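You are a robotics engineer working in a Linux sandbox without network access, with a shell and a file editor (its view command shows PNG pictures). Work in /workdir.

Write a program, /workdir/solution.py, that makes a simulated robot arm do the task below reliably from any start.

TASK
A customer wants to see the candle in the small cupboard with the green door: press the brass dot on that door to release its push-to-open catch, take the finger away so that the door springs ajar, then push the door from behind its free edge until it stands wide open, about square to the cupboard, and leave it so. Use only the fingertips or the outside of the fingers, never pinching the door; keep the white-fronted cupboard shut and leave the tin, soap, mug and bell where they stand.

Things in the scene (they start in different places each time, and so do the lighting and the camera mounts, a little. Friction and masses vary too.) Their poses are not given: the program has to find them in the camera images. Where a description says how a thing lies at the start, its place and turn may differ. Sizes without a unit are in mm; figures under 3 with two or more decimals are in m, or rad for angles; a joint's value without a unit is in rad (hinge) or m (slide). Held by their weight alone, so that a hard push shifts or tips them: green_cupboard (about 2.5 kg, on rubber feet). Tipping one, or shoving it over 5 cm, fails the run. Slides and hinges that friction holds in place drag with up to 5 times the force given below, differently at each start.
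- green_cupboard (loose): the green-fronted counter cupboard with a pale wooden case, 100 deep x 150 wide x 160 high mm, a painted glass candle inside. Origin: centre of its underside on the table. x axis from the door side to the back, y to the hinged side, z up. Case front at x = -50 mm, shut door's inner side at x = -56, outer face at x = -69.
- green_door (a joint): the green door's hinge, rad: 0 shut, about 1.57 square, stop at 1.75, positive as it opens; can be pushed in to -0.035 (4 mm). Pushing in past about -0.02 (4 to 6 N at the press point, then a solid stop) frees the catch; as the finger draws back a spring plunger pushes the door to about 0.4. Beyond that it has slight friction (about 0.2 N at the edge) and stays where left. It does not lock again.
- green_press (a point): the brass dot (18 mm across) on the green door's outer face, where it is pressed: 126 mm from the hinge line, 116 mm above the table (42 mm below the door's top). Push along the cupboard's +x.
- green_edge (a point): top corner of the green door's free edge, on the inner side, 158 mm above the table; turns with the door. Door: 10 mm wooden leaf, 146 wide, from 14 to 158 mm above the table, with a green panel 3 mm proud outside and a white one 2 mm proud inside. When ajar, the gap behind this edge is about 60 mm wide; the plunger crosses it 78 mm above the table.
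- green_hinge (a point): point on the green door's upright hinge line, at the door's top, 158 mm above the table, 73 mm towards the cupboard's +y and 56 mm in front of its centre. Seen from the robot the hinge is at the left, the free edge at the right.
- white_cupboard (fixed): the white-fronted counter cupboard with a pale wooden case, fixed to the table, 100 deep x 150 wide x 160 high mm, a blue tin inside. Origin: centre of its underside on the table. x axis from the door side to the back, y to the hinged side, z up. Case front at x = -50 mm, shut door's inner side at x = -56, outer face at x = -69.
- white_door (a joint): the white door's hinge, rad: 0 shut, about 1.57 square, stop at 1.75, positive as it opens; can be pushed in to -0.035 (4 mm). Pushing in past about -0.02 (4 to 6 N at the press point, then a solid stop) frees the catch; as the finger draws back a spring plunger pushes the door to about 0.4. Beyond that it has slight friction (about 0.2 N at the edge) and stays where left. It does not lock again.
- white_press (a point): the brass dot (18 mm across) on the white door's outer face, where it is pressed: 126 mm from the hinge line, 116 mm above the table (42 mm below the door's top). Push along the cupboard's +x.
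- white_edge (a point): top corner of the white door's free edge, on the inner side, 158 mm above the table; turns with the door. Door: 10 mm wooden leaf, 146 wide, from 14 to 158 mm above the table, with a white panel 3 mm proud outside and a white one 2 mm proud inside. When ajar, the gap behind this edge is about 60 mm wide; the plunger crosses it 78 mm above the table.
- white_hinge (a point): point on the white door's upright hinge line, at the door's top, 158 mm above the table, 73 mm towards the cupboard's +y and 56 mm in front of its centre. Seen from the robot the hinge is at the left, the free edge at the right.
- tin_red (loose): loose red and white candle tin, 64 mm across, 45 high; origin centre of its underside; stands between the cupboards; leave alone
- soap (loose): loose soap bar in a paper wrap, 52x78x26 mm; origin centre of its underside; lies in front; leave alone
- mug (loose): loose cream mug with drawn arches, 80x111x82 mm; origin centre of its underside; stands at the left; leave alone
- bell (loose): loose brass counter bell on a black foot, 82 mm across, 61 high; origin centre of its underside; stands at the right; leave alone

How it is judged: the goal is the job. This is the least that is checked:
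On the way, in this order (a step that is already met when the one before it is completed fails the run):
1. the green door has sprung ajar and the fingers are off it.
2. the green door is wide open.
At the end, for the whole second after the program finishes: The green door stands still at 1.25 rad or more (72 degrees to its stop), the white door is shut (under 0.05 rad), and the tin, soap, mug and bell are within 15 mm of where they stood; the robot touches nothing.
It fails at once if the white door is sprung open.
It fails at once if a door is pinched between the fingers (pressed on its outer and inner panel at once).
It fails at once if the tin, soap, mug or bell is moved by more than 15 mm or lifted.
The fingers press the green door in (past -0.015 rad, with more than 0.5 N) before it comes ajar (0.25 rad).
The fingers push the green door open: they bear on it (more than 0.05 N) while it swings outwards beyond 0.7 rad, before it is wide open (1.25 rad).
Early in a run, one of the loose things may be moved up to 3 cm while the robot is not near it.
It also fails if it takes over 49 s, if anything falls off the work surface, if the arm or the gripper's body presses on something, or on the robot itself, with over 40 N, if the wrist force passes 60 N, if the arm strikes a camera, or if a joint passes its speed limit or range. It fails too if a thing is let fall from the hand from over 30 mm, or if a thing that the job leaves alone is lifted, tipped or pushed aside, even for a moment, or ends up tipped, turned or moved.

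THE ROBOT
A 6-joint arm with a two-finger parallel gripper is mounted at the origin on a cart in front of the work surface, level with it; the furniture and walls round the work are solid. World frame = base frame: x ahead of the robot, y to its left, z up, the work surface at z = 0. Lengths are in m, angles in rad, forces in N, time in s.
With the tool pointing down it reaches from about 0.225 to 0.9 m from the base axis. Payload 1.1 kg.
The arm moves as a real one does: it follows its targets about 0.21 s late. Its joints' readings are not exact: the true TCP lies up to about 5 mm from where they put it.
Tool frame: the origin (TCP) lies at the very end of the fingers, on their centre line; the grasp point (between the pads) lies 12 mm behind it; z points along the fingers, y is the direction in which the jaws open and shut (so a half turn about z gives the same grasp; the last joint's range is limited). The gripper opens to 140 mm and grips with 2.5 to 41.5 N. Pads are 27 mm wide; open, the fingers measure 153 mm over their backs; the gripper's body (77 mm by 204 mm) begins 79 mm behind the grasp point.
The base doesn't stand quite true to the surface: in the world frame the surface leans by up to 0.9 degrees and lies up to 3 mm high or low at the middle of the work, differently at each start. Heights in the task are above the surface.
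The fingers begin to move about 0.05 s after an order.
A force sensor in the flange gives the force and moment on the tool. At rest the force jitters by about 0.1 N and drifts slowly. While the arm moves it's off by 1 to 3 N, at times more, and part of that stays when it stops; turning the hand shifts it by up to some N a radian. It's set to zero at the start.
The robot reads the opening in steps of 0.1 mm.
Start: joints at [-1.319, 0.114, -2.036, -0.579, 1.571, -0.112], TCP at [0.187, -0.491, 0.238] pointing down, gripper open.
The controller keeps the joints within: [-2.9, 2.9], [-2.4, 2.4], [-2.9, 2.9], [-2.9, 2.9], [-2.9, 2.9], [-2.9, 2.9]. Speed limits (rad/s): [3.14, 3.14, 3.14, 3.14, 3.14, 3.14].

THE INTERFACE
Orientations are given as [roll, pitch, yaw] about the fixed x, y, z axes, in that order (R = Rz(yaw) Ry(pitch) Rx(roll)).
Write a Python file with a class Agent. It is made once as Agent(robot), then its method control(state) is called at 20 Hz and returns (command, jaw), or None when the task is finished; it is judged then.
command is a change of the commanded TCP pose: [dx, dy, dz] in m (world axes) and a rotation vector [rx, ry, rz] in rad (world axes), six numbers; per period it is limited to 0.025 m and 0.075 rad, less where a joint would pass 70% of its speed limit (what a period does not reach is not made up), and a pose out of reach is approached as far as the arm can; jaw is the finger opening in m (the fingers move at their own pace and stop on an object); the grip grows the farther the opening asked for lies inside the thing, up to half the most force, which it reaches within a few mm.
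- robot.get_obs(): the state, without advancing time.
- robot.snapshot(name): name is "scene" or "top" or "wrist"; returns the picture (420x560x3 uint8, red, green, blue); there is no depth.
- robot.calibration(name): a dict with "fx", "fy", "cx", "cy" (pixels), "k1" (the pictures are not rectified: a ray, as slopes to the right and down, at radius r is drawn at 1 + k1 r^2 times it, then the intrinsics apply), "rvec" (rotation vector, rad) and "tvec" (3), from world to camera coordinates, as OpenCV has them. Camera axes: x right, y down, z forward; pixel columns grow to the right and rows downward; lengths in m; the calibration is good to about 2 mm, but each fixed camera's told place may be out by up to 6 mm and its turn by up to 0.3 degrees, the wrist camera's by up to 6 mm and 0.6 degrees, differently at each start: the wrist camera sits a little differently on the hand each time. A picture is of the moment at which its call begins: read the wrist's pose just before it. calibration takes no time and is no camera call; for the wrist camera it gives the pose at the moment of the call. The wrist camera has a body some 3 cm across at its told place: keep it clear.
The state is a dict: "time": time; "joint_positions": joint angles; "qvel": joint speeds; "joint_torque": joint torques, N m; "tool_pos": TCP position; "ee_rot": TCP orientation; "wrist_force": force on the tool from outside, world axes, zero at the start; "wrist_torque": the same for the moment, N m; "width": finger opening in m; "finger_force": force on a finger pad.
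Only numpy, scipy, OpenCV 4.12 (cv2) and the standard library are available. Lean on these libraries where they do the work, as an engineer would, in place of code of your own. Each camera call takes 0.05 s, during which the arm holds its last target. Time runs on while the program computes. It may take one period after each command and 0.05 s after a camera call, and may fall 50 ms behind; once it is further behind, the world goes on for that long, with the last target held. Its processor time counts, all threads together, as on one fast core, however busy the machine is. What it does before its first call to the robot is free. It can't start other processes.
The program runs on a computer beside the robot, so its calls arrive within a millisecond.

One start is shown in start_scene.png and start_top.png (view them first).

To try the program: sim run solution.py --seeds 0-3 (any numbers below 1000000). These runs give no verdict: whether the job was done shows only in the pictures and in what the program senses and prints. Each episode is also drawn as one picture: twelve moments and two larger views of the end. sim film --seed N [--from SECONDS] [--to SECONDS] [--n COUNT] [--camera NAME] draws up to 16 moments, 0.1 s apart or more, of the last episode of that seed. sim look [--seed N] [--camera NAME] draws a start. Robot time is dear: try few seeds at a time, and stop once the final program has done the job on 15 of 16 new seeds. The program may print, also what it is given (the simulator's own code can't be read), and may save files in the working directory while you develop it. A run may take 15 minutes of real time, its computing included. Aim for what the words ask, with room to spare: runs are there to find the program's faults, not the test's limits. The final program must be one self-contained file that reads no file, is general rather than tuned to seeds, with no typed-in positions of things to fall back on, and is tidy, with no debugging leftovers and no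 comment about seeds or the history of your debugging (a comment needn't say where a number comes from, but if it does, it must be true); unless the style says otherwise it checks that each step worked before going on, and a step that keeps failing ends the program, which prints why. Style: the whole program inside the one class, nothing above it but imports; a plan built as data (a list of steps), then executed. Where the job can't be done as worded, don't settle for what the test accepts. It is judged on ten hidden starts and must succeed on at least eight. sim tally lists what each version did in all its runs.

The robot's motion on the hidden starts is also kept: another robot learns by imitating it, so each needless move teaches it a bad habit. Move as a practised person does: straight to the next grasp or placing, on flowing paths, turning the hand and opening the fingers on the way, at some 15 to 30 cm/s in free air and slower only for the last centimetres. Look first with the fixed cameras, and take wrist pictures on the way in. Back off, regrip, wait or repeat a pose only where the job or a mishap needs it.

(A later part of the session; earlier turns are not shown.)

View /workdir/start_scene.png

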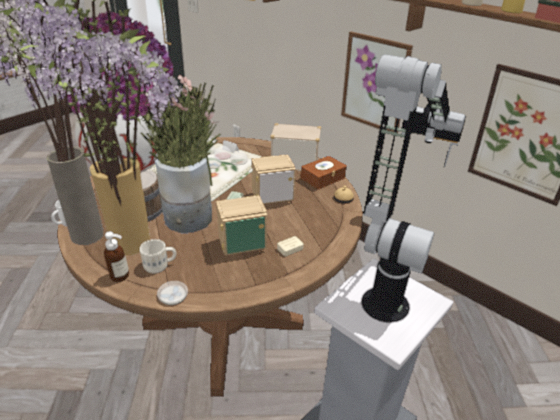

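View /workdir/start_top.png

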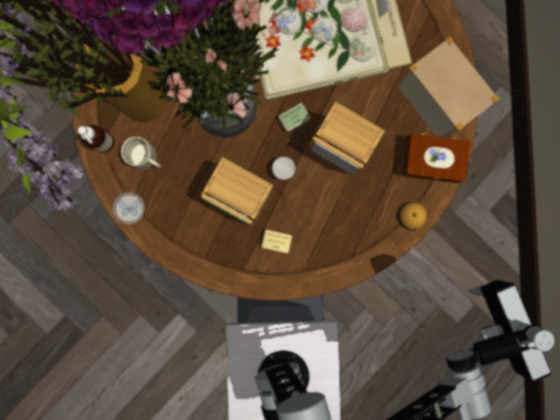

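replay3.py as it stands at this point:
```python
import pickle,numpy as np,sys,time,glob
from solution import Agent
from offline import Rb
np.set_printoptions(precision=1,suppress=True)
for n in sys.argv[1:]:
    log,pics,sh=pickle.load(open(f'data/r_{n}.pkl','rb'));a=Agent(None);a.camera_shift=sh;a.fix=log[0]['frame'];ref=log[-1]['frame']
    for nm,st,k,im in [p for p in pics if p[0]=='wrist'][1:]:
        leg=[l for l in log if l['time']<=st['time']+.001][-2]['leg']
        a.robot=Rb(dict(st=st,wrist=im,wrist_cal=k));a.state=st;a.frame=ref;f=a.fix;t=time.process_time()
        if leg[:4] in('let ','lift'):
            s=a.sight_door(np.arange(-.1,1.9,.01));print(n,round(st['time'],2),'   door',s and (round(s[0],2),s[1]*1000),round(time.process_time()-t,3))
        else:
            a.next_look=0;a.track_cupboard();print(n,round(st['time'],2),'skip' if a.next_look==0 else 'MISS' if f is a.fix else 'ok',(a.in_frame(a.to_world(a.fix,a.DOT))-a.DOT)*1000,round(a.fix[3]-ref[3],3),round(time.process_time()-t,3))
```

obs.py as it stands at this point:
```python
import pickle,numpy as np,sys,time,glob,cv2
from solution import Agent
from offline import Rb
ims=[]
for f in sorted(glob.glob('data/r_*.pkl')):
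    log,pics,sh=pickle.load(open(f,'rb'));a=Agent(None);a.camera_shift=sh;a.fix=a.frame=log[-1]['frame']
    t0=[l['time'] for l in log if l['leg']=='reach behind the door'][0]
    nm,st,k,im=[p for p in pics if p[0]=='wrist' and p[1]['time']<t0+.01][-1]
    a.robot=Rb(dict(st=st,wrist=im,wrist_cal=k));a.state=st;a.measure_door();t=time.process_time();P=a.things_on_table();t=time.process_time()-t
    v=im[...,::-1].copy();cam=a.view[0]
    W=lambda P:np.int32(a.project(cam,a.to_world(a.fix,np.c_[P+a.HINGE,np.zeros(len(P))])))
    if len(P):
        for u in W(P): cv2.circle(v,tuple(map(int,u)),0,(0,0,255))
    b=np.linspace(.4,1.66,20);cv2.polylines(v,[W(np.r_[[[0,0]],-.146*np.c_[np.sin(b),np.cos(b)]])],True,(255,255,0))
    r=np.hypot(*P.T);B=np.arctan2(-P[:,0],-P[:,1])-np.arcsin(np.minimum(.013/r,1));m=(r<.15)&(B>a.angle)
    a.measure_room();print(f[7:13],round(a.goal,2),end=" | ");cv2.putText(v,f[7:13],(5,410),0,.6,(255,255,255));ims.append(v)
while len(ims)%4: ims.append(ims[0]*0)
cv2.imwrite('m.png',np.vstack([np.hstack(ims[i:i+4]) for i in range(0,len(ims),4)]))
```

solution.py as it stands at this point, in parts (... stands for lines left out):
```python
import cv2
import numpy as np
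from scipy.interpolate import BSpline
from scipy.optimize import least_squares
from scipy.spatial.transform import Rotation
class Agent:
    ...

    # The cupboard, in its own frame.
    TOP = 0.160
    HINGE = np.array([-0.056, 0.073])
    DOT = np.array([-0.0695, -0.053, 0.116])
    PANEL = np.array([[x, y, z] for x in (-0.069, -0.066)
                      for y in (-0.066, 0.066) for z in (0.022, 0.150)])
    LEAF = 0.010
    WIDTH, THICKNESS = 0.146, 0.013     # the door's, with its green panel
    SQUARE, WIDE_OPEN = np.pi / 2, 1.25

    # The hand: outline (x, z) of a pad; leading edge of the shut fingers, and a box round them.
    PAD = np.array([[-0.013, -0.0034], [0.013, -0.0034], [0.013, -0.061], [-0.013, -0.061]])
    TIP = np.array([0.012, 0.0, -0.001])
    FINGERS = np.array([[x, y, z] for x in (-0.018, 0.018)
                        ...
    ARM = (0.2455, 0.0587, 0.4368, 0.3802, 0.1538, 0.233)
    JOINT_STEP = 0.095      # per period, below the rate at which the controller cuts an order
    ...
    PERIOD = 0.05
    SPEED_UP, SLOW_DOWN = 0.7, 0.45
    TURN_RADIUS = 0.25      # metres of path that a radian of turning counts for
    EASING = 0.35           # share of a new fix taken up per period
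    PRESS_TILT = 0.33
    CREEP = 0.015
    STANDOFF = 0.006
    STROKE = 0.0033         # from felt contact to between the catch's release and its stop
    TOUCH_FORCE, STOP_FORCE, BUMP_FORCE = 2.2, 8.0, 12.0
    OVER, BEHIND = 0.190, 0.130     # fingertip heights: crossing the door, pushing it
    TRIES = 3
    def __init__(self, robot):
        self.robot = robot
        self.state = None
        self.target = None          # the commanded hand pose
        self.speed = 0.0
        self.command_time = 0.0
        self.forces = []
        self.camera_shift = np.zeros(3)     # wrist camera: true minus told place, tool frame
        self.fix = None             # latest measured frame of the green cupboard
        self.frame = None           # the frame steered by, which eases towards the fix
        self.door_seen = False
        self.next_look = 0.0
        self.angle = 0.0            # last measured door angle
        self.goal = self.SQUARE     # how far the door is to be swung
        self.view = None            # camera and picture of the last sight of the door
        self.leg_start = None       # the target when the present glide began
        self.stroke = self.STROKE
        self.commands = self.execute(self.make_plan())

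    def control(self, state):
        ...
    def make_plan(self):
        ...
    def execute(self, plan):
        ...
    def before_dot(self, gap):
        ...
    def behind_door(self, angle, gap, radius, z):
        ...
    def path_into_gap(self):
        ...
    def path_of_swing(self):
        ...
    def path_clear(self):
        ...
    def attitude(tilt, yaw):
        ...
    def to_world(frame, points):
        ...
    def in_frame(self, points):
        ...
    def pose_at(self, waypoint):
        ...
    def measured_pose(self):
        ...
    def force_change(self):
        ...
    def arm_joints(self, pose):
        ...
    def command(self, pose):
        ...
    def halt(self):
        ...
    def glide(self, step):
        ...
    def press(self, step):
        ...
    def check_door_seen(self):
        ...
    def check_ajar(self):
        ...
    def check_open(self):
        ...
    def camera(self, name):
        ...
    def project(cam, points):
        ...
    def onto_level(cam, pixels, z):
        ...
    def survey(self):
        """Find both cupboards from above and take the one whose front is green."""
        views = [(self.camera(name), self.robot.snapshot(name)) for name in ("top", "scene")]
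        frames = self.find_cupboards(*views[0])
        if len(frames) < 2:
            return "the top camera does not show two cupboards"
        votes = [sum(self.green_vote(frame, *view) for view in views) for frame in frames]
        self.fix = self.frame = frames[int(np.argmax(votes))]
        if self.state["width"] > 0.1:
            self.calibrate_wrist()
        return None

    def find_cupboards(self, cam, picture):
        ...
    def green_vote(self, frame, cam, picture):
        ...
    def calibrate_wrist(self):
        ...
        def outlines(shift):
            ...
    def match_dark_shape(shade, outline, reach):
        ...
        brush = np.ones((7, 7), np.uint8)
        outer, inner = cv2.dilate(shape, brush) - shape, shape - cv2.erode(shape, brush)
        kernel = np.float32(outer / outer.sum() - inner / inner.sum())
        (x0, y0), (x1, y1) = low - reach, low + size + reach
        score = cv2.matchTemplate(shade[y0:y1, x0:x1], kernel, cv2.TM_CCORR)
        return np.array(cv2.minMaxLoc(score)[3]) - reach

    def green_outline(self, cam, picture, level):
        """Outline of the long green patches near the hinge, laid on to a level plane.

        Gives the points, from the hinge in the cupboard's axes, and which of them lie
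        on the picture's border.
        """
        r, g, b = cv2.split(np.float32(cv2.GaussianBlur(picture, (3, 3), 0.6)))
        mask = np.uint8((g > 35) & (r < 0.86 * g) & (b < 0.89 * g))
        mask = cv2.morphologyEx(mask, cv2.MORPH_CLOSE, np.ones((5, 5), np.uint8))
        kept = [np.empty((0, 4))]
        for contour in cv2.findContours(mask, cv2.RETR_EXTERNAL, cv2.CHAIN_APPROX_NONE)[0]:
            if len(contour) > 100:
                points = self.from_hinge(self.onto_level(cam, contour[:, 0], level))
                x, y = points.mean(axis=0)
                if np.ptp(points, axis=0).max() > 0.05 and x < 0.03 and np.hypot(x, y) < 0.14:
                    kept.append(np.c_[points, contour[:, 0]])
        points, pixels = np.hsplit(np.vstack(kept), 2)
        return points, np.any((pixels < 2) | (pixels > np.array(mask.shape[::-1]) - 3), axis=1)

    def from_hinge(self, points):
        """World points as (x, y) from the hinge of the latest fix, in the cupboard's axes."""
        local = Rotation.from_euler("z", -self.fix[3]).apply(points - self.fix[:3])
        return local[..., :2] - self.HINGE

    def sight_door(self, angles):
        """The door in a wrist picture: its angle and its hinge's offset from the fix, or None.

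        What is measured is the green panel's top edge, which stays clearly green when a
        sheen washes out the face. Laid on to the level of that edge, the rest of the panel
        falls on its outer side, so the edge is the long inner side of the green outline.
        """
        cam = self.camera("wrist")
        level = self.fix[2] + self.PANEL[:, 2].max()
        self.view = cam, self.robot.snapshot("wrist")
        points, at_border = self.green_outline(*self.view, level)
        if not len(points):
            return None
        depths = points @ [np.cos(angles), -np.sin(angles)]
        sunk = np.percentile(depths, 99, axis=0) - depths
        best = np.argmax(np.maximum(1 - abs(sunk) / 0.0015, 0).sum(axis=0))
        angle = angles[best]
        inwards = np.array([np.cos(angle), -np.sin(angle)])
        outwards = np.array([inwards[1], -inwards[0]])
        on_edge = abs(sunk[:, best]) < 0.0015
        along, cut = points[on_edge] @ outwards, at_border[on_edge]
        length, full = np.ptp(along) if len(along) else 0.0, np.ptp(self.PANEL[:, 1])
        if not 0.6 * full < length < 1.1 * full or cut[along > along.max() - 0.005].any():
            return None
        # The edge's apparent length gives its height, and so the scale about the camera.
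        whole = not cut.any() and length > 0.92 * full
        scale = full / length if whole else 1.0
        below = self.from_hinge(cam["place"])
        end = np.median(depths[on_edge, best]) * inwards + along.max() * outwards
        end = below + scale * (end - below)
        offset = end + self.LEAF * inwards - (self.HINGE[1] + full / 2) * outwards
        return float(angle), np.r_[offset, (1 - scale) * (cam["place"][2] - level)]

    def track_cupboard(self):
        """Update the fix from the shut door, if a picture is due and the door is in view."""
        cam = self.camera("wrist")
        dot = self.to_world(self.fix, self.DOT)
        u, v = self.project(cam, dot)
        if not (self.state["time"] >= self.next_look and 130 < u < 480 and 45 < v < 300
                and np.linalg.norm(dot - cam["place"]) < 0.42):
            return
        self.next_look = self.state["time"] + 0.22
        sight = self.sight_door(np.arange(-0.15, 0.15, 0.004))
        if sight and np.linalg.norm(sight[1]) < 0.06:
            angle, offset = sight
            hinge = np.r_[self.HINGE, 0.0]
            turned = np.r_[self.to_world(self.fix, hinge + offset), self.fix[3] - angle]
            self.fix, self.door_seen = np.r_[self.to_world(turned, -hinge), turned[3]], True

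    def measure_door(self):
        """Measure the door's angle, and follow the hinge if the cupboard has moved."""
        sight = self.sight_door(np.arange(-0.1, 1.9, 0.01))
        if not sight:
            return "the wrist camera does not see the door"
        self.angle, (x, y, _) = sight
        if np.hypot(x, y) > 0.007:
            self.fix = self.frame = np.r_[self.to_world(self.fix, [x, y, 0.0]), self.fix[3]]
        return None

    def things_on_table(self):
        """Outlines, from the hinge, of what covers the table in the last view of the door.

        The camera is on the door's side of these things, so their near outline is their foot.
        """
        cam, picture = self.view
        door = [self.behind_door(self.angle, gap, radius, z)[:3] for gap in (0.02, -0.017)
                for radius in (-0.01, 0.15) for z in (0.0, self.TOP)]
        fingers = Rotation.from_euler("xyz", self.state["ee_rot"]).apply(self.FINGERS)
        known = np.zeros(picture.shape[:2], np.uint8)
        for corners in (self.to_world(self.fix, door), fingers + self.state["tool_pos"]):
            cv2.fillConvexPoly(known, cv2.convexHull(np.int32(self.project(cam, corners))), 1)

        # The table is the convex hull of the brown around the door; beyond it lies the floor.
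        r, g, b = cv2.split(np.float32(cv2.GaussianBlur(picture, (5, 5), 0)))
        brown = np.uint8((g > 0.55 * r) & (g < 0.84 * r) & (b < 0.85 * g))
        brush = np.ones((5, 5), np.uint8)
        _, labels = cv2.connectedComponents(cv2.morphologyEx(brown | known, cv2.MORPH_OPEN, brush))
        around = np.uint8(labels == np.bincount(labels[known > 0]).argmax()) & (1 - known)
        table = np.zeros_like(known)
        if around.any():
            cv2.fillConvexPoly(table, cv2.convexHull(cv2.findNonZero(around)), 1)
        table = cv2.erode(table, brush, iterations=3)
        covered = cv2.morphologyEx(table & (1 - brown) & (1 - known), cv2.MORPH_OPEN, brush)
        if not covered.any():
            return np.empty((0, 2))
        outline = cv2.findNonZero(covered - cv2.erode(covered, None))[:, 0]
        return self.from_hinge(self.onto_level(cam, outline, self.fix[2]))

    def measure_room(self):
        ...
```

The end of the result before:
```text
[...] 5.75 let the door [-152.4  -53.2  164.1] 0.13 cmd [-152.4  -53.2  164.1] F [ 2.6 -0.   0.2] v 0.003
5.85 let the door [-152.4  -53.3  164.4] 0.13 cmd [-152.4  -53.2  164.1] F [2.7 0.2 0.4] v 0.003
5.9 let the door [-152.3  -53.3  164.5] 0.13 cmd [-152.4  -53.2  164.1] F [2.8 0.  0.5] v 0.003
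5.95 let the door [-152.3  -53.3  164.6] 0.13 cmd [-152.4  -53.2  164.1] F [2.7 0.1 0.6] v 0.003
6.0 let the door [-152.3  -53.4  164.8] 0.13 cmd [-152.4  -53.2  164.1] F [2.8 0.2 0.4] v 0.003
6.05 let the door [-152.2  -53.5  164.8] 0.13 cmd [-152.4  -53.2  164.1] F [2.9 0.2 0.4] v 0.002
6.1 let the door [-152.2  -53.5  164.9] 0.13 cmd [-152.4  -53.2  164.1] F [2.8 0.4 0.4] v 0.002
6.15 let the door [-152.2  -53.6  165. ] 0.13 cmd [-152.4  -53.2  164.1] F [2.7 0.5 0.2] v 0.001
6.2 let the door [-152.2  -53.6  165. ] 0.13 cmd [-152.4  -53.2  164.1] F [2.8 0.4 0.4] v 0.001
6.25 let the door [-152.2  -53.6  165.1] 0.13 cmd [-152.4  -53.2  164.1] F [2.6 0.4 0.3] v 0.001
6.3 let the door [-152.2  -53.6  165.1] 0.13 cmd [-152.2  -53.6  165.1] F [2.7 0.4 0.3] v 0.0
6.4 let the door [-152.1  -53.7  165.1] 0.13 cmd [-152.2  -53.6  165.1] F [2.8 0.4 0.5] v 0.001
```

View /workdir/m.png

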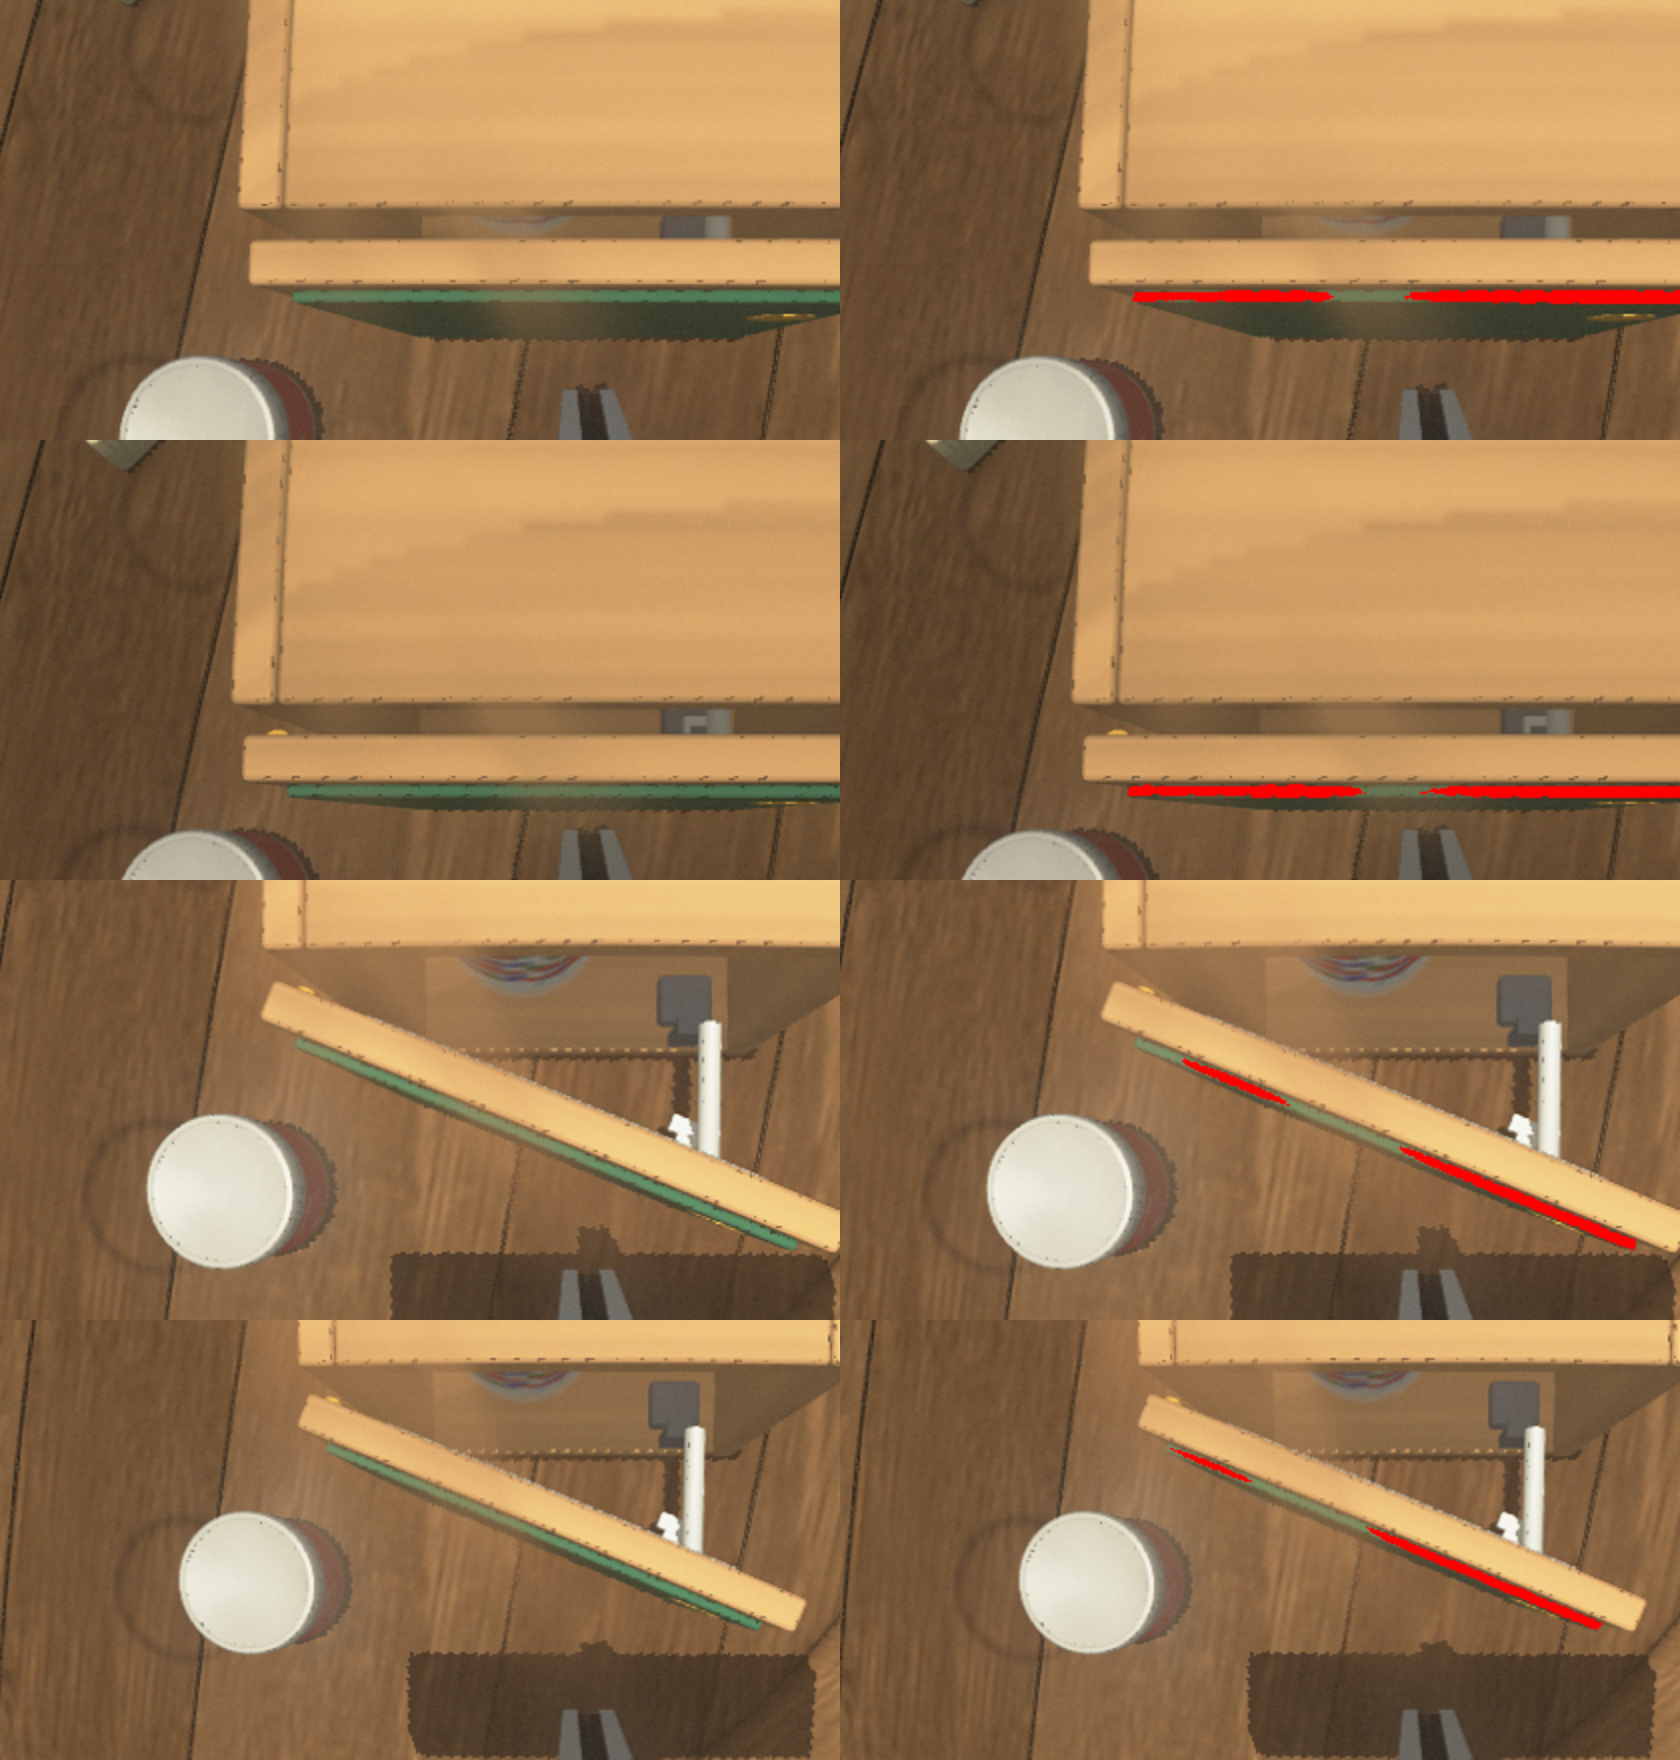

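```bash
cd /workdir; python3 replay3.py 5bb790 5854e9 09648b 85d16b 14eaec 9048c3 d2f37b c92717 d5b0af 4c9633 > before.txt; python3 - <<'E'
s=open('solution.py').read()
def rep(a,b):
    global s
    assert s.count(a)==1,a
    s=s.replace(a,b)
i=s.index('    def green_outline');j=s.index('    def track_cupboard')
s=s[:i]+'''    def from_hinge(self, points):
        """World points as (x, y) from the hinge of the latest fix, in the cupboard's axes."""
        local = Rotation.from_euler("z", -self.fix[3]).apply(points - self.fix[:3])
        return local[..., :2] - self.HINGE

    def sample(self, cam, image, points, z):
        """A float image's values at points given from the hinge, at height z; NaN if unseen."""
        world = self.to_world(self.fix, np.c_[points + self.HINGE, np.full(len(points), z)])
        pixels = np.float32(self.project(cam, world))[None]
        return cv2.remap(image, pixels, None, cv2.INTER_LINEAR, borderValue=np.nan)[0]

    def sight_door(self, angles):
        """The door in a wrist picture: its angle and its hinge's offset from the fix, or None.

        What is measured is the green panel's top edge, the best lit part of it. Laid on to
        the level of that edge, the rest of the panel falls on its outer side, so the edge
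        is the long inner side of the green outline.
        """
        cam = self.camera("wrist")
        self.view = cam, self.robot.snapshot("wrist")
        r, g, b = cv2.split(np.float32(cv2.GaussianBlur(self.view[1], (3, 3), 0.6)))
        points = self.green_outline(cam, np.uint8((g > 35) & (r < 0.9 * g) & (b < 0.89 * g)))
        if not len(points):
            return None
        depths = points @ [np.cos(angles), -np.sin(angles)]
        sunk = np.percentile(depths, 99, axis=0) - depths
        best = np.argmax(np.maximum(1 - abs(sunk) / 0.0015, 0).sum(axis=0))
        on_edge = abs(sunk[:, best]) < 0.0015
        if on_edge.sum() < 40:
            return None
        inwards = np.array([np.cos(angles[best]), -np.sin(angles[best])])
        outwards = np.array([inwards[1], -inwards[0]])
        depth, along = np.median(depths[on_edge, best]), points[on_edge] @ outwards

        places = np.arange(along.max() - 0.16, along.min() + 0.16, 0.0005)
        greenness = np.clip((g - r) / (g + 1), -0.35, 0.3)
        lines = [np.outer(places, outwards) + (depth - d) * inwards for d in (0, 0.0006, 0.0012)]
        profile = np.max([self.sample(cam, greenness, line, self.EDGE_Z) for line in lines], axis=0)
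        ends = self.edge_ends(places, profile, along)
        if ends is None:
            return None
        # The edge's apparent length gives its height, and so the scale about the camera.
        scale = self.EDGE_LENGTH / (ends[1] - ends[0])
        below = self.from_hinge(cam["place"])
        middle = below + scale * (depth * inwards + np.mean(ends) * outwards - below)
        offset = middle + self.LEAF * inwards - self.WIDTH / 2 * outwards
        rise = (1 - scale) * (cam["place"][2] - self.fix[2] - self.EDGE_Z)
        return float(angles[best]), np.r_[offset, rise]

    def green_outline(self, cam, mask):
        """Outline, from the hinge and at the panel's top level, of the long patches near it."""
        mask = cv2.morphologyEx(mask, cv2.MORPH_CLOSE, np.ones((5, 5), np.uint8))
        kept = [np.empty((0, 2))]
        for contour in cv2.findContours(mask, cv2.RETR_EXTERNAL, cv2.CHAIN_APPROX_NONE)[0]:
            if len(contour) > 80:
                level = self.fix[2] + self.EDGE_Z
                points = self.from_hinge(self.onto_level(cam, contour[:, 0], level))
                x, y = points.mean(axis=0)
                if np.ptp(points, axis=0).max() > 0.035 and x < 0.03 and np.hypot(x, y) < 0.16:
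                    kept.append(points)
        return np.vstack(kept)

    def edge_ends(self, places, profile, green):
        """The two steps in greenness, an edge's length apart, that enclose the places `green`.

        Glare can fade any stretch of the edge, but gradually. The end by the hinge may be
        out of the picture; without a clear step at the free end there is no result.
        """
        fall = np.nan_to_num(np.convolve(profile, np.linspace(-1, 1, 11) / 3, "same"))
        first, last = places < green.min() + 0.004, places > green.max() - 0.004
        misfit = abs(places[last, None] - places[first] - self.EDGE_LENGTH)
        score = np.where(misfit < 0.012, fall[last, None] - fall[first] - 2 * misfit, -np.inf)
        if not np.isfinite(score).any():
            return None
        j, i = np.unravel_index(score.argmax(), score.shape)
        if fall[last][j] < 0.1:
            return None
        end = places[last][j]
        return (places[first][i] if fall[first][i] < -0.1 else end - self.EDGE_LENGTH), end

'''+s[j:]
rep("    LEAF = 0.010\n","    EDGE_Z, EDGE_LENGTH = 0.150, 0.132  # the green panel's top edge\n    LEAF = 0.010\n")
rep('''        self.view = None ''','''        self.top_view = None        # camera and picture of the survey from above
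        self.view = None ''')
rep('''        frames = self.find_cupboards(*views[0])
''','''        self.top_view = views[0]
        frames = self.find_cupboards(*self.top_view)
''')
rep('''        return self.from_hinge(self.onto_level(cam, outline, self.fix[2]))
''','''        points = self.from_hinge(self.onto_level(cam, outline, self.fix[2]))

        # Glare can make floor pass for table, so keep only what was also pale from above.
        top_cam, top = self.top_view
        pale = np.float32(cv2.dilate(top[..., 1], np.ones((11, 11), np.uint8)))
        return points[self.sample(top_cam, pale, points, 0.03) > 1.7 * np.median(top[..., 1])]
''')
open('solution.py','w').write(s)
E
python3 replay3.py 5bb790 5854e9 09648b 85d16b 14eaec 9048c3 d2f37b c92717 d5b0af 4c9633 > after.txt; paste before.txt <(cut -d' ' -f3- after.txt) | grep -v skip| sed 's/array//g'; python3 replay3.py ea09c8
sed -i 's/a.state=st;a.measure_door()/a.state=st;a.robot.d["top_cal"]=pics[0][2];a.top_view=a.camera("top"),pics[0][3];a.measure_door()/; s/print(f\[7:13\],round(a.goal,2)/print(f[7:13],round(a.goal,2),np.median(pics[0][3][...,1]),round(t,3)/; s/^    t0=.*/    t0=([l["time"] for l in log if l["leg"]=="reach behind the door"]+[5.3])[0]/' obs.py; python3 obs.py
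```

View /workdir/m.png

```text
5bb790 3.15 ok [-4.1 -0.9  8. ] 0.004 0.016	ok [-4.1 -2.6  8. ] 0.0 0.013
5bb790 3.4 ok [ 0.7  6.  -9.5] 0.002 0.012	ok [-0.2  3.5 -5.5] 0.002 0.009
5bb790 3.65 ok [ 0.8  1.9 -4.7] 0.0 0.011	ok [ 0.   1.  -1.4] 0.0 0.009
5bb790 3.9 ok [ 0.8  0.  -2. ] -0.002 0.011	ok [ 0.4 -0.3 -0.7] -0.002 0.008
5bb790 4.15 ok [ 0.6 -0.1 -0.7] -0.004 0.01	ok [ 0.5 -0.5 -0.1] -0.004 0.008
5bb790 4.4 ok [ 0.1 -0.1 -0. ] -0.002 0.011	ok [ 0.1 -0.4  1. ] -0.002 0.008
5bb790 4.65 ok [-0.  0.  0.] 0.0 0.011	ok [-0.  -0.3  1. ] 0.0 0.008
5bb790 6.2    door (0.32, ([-2. ,  0.2, -0.2])) 0.013	   door (0.32, ([-2. ,  0.1, -0.6])) 0.008
5bb790 9.4    door (1.56, ([ 0.2, -0.2, -0.5])) 0.011	   door (1.56, ([0.6, 0. , 0.9])) 0.007
5854e9 3.2 ok [ 0.3  1.7 -1. ] 0.001 0.01	ok [-0.3  1.3  0.5] 0.001 0.01
5854e9 3.45 ok [ 0.1  1.2 -1.8] -0.001 0.009	ok [-0.7  0.9  0.5] -0.001 0.008
5854e9 3.7 ok [-0.2  0.7 -1.2] 0.001 0.008	ok [-0.9  0.4  0.5] -0.003 0.008
5854e9 3.95 ok [-0.5  0.8 -1.6] -0.005 0.007	ok [-0.3  0.5 -0.2] 0.003 0.009
5854e9 4.2 ok [-0.7  0.2 -0.8] -0.003 0.008	ok [-0.9 -0.1  0.4] -0.003 0.008
5854e9 6.15    door (0.35, ([-0.8,  1. ,  0.1])) 0.009	   door (0.35, ([-0.6,  0.7,  0. ])) 0.008
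5854e9 9.35    door (1.57, ([ 0.5,  1.8, -1.7])) 0.009	   door (1.57, ([ 1. ,  1.9, -0.9])) 0.008
09648b 2.05 ok [-25.3 -10.6   5.6] -0.002 0.007	ok [-25.3 -11.1   5.6] -0.002 0.007
09648b 2.3 ok [-23.1  -9.1   0.5] 0.0 0.006	ok [-24.8 -11.4   4.7] 0.0 0.006
09648b 2.55 ok [-22.5  -9.8  -0.2] 0.002 0.006	ok [-23.2 -10.6   2.1] 0.002 0.006
09648b 2.8 ok [-20.8  -9.7  -3.1] 0.004 0.006	ok [-21.7 -10.7  -0.3] 0.004 0.006
09648b 3.05 ok [-21.3 -11.4  -2. ] -0.002 0.005	ok [-21.7 -11.9  -1.1] -0.006 0.006
09648b 3.3 ok [-20.8 -11.7  -2.4] -0.004 0.006	ok [-21.  -12.2  -1.7] -0.004 0.006
09648b 3.55 ok [-20.9 -12.5  -1. ] -0.006 0.006	ok [-20.9 -12.5  -1.1] -0.006 0.006
09648b 3.8 ok [-21.6 -12.7   0. ] 0.0 0.006	ok [-21.6 -13.    1. ] 0.0 0.006
09648b 4.05 ok [-0.2 -0.1  0. ] -0.002 0.006	ok [-0.5 -0.5  1. ] -0.006 0.006
09648b 4.3 ok [0.4 0.2 0. ] 0.0 0.007	ok [ 0.4 -0.4 -0.6] -0.004 0.006
09648b 4.55 ok [ 0.2 -0.1  0.5] -0.002 0.007	ok [ 0.2 -0.1  0.5] -0.002 0.006
09648b 4.8 ok [-0.  0.  0.] 0.0 0.006	ok [-0.  -0.4  0.5] 0.0 0.007
09648b 6.25    door (0.31, ([-2.5,  0.6,  0.8])) 0.007	   door (0.31, ([-2.4,  0.6,  1.8])) 0.007
09648b 9.55    door (1.59, ([-0.9,  0.6, -1.1])) 0.006	   door (1.58, ([-0.7,  1.5,  0. ])) 0.006
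85d16b 3.2 ok [-16.9  14.3   1. ] 0.001 0.006	ok [-16.8  12.6   1. ] 0.001 0.007
85d16b 3.45 ok [-0.5  0.9  0.6] -0.001 0.006	ok [-0.6  0.3  1.8] 0.003 0.006
85d16b 3.7 ok [0.  0.3 0.4] -0.003 0.006	ok [-0.5  0.   2.6] 0.001 0.006
85d16b 3.95 ok [0.2 0.2 1. ] 0.003 0.006	ok [-0.1 -0.2  1.9] 0.003 0.006
85d16b 4.2 ok [0.  0.  1.3] 0.001 0.005	ok [-0.  -0.4  1.9] 0.001 0.006
85d16b 6.05    door (0.29, ([-0.1,  0.1, -0.2])) 0.006	   door (0.29, ([-0.1,  0.3,  0.6])) 0.006
85d16b 9.25    door (1.56, ([0.9, 0.9, 1.5])) 0.006	   door (1.56, ([1.2, 1.1, 2.7])) 0.005
14eaec 2.5 ok [ 7.2 11.7  2.9] -0.004 0.006	ok [ 7.2 11.2  2.9] -0.004 0.005
14eaec 2.75 ok [ 8.8 12.9 -0. ] -0.002 0.006	ok [ 8. 12.  2.] -0.002 0.005
14eaec 3.0 ok [-1.1  0.7 -0.2] 0.0 0.006	MISS [ 8. 12.  2.] -0.002 0.004
14eaec 3.25 ok [-0.4  0.2 -0.8] 0.002 0.006	MISS [ 8. 12.  2.] -0.002 0.004
14eaec 3.5 ok [-0.6  0.  -0.2] -0.004 0.006	MISS [ 8. 12.  2.] -0.002 0.004
14eaec 3.75 ok [-0.2 -0.1  0.5] 0.002 0.005	MISS [ 8. 12.  2.] -0.002 0.004
14eaec 5.7    door (0.33, ([-0.4,  0.3,  0.1])) 0.006	   door (0.33, ([ -8.9, -11.9,  -0.6])) 0.006
14eaec 8.9    door (1.57, ([ 0.4,  0.9, -0.7])) 0.005	   door (1.57, ([ -8.1, -11.5,   0. ])) 0.005
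9048c3 2.25 ok [-11.8  22.9   0.3] -0.002 0.006	ok [-12.2  22.5   1.7] -0.002 0.006
9048c3 2.5 ok [-0.3 -0.2  0.1] -0.004 0.006	ok [-0.8 -0.3  1.7] -0.004 0.005
9048c3 2.75 ok [-0.2  0.   0.7] -0.002 0.006	ok [-0.4 -0.2  1.7] -0.002 0.006
9048c3 4.9    door (0.35, ([-0.8,  0. ,  1. ])) 0.006	   door (0.35, ([-0.6, -0.2,  1.3])) 0.006
9048c3 8.15    door (1.55, ([0.2, 1.2, 0.4])) 0.005	   door (1.55, ([0.5, 1.2, 0.9])) 0.005
d2f37b 2.7 ok [ 1.3 19.5 -3.2] -0.003 0.007	ok [-0.2 17.9  0.2] -0.007 0.006
d2f37b 2.95 ok [ 0.1 18.   0.5] -0.005 0.006	ok [-0.1 17.5  1.8] -0.001 0.005
d2f37b 3.2 ok [-0.4  0.2 -0.6] -0.003 0.006	ok [-0.8  0.   1.1] -0.003 0.005
d2f37b 3.45 ok [-0.5 -0.1  0.5] -0.001 0.006	ok [-0.6  0.   1.1] -0.001 0.006
d2f37b 5.35    door (0.39, ([-0.8,  0.6,  0.5])) 0.006	   door (0.39, ([-0.5,  0.5,  0.6])) 0.006
d2f37b 8.45    door (1.53, ([ 1. ,  1.3, -0.8])) 0.006	   door (1.53, ([1.1, 1. , 0. ])) 0.005
c92717 2.95 ok [-0.1  2.4 -3. ] 0.004 0.007	ok [-1.4  0.6  0.3] 0.004 0.006
c92717 3.2 ok [-0.1  0.7 -0.9] 0.006 0.006	ok [-0.5  0.2  0.3] 0.006 0.006
c92717 3.45 ok [ 0.2  0.2 -0.8] 0.004 0.005	ok [-0.1  0.3  0.3] 0.004 0.006
c92717 3.7 ok [ 0.3  0.3 -1.1] 0.002 0.006	ok [-0.   0.   0.3] 0.002 0.006
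c92717 5.65    door (0.32, ([-0.4,  0.1,  0.4])) 0.006	   door (0.32, ([0. , 0.3, 0. ])) 0.007
c92717 8.9    door (1.54, ([ 0.6,  0.8, -0.1])) 0.005	   door (1.54, ([1., 1., 0.])) 0.007
d5b0af 2.45 ok [-1.7  0.4  1.3] 0.004 0.007	ok [-2.1 -0.7  4.2] 0.004 0.007
d5b0af 2.6 ok [-1.1  0.6  1. ] 0.002 0.006	ok [-1.8 -0.6  4.2] 0.002 0.007
d5b0af 2.9 ok [-0.4 -0.1  1.7] 0.004 0.006	ok [-0.6 -0.4  2.8] 0.004 0.006
d5b0af 4.95    door (0.37, ([-1.6,  0.7,  0.7])) 0.006	   door (0.38, ([-0.7,  0.2,  1.3])) 0.006
d5b0af 8.2    door (1.54, ([0.1, 0.3, 2. ])) 0.005	   door (1.54, ([0.1, 0.6, 1.8])) 0.006
4c9633 2.95 MISS [-9.6  4.2  2.6] -0.036 0.007	ok [1.  1.  1.7] 0.002 0.009
4c9633 3.2 ok [1.  0.9 0.4] -0.002 0.006	ok [0.6 0.6 1.7] 0.0 0.007
4c9633 3.45 ok [ 1.   0.4 -0.6] -0.004 0.006	ok [0.6 0.1 1. ] -0.002 0.006
4c9633 3.7 ok [ 0.6  0.3 -0.2] -0.002 0.006	ok [0.5 0.  1. ] 0.0 0.007
4c9633 3.95 ok [0.3 0.  0.2] -0.004 0.005	ok [0.3 0.  0.4] -0.006 0.007
4c9633 4.2 ok [ 0.  -0.   0.1] -0.002 0.005	ok [ 0.2 -0.4  0.9] -0.004 0.006
4c9633 4.45 ok [-0.1 -0.2  0.1] -0.004 0.005	ok [-0.  -0.6  0.9] -0.002 0.007
4c9633 5.7    door (-0.0, ([-0.4,  0.8,  0.4])) 0.005	   door (-0.0, ([-0.5,  0.8,  0.6])) 0.008
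4c9633 6.25    door (-0.0, ([0.2, 0.8, 0.1])) 0.005	   door (-0.0, ([-0.1,  0.8,  0.7])) 0.006
4c9633 6.5 ok [ 0.6  0.4 -0.4] 0.002 0.005	ok [0.3 0.  0.9] 0.0 0.006
4c9633 6.75 ok [ 0.4  0.1 -0.4] 0.0 0.005	ok [ 0.1 -0.2  0.9] -0.002 0.006
4c9633 7.0 ok [ 0.2  0.3 -0.4] -0.002 0.005	ok [-0.   0.1  0.9] -0.004 0.006
4c9633 7.25 ok [-0.2 -0.   0.1] -0.004 0.005	ok [ 0.2 -0.4  0.9] -0.002 0.006
4c9633 7.5 ok [-0.  0.  0.] -0.002 0.005	ok [ 0.1 -0.3  0.9] 0.0 0.006
4c9633 8.95    door (0.38, ([-0.9,  1. ,  0.6])) 0.005	   door (0.38, ([-0.9,  1. ,  0.6])) 0.006
4c9633 11.9    door (0.99, ([ 1. ,  0.5, -0.7])) 0.005	   door (0.99, ([1. , 1. , 0.9])) 0.005
4c9633 15.35    door (1.58, ([1.2, 1.3, 0.5])) 0.005	   door (1.58, ([1.7, 1.7, 1.8])) 0.005
ea09c8 2.2 ok [  0.3 -49.7   0. ] 0.002 0.012
ea09c8 2.45 ok [ -0.9 -51.3   2.6] -0.0 0.008
ea09c8 2.7 ok [ -2.8 -51.8   2.6] -0.018 0.007
ea09c8 2.95 ok [ -0.3 -52.3   2.6] 0.008 0.007
ea09c8 3.2 ok [ -0.9 -52.7   3.3] -0.002 0.007
ea09c8 3.45 ok [ -0.9 -52.6   3.9] -0.0 0.007
ea09c8 3.7 ok [ -0.7 -52.6   3.9] 0.002 0.007
ea09c8 3.95 ok [ -1.  -52.9   3.9] -0.0 0.007
ea09c8 5.2    door (0.38, array([-0.7,  0.8,  0. ])) 0.007
ea09c8 5.75    door (0.39, array([0. , 0.5, 0. ])) 0.007
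ea09c8 6.3    door (0.39, array([ 0. ,  0.5, -0.7])) 0.007
09648b 1.57 78.0 0.02 | 14eaec 1.57 65.0 0.021 | 19182d 1.57 74.0 0.02 | 2cfd4d 1.57 67.0 0.021 | 4c9633 1.57 74.0 0.017 | 5854e9 1.57 80.0 0.021 | 5bb790 1.57 75.0 0.014 | 7db3a6 0.85 67.0 0.017 | 85d16b 1.57 80.0 0.018 | 9048c3 1.57 72.0 0.015 | b62b73 1.57 75.0 0.02 | b759c7 1.57 75.0 0.018 | c92717 1.57 76.0 0.018 | d2f37b 1.57 76.0 0.02 | d5b0af 1.57 78.0 0.018 | ea09c8 1.57 67.0 0.019 |
```

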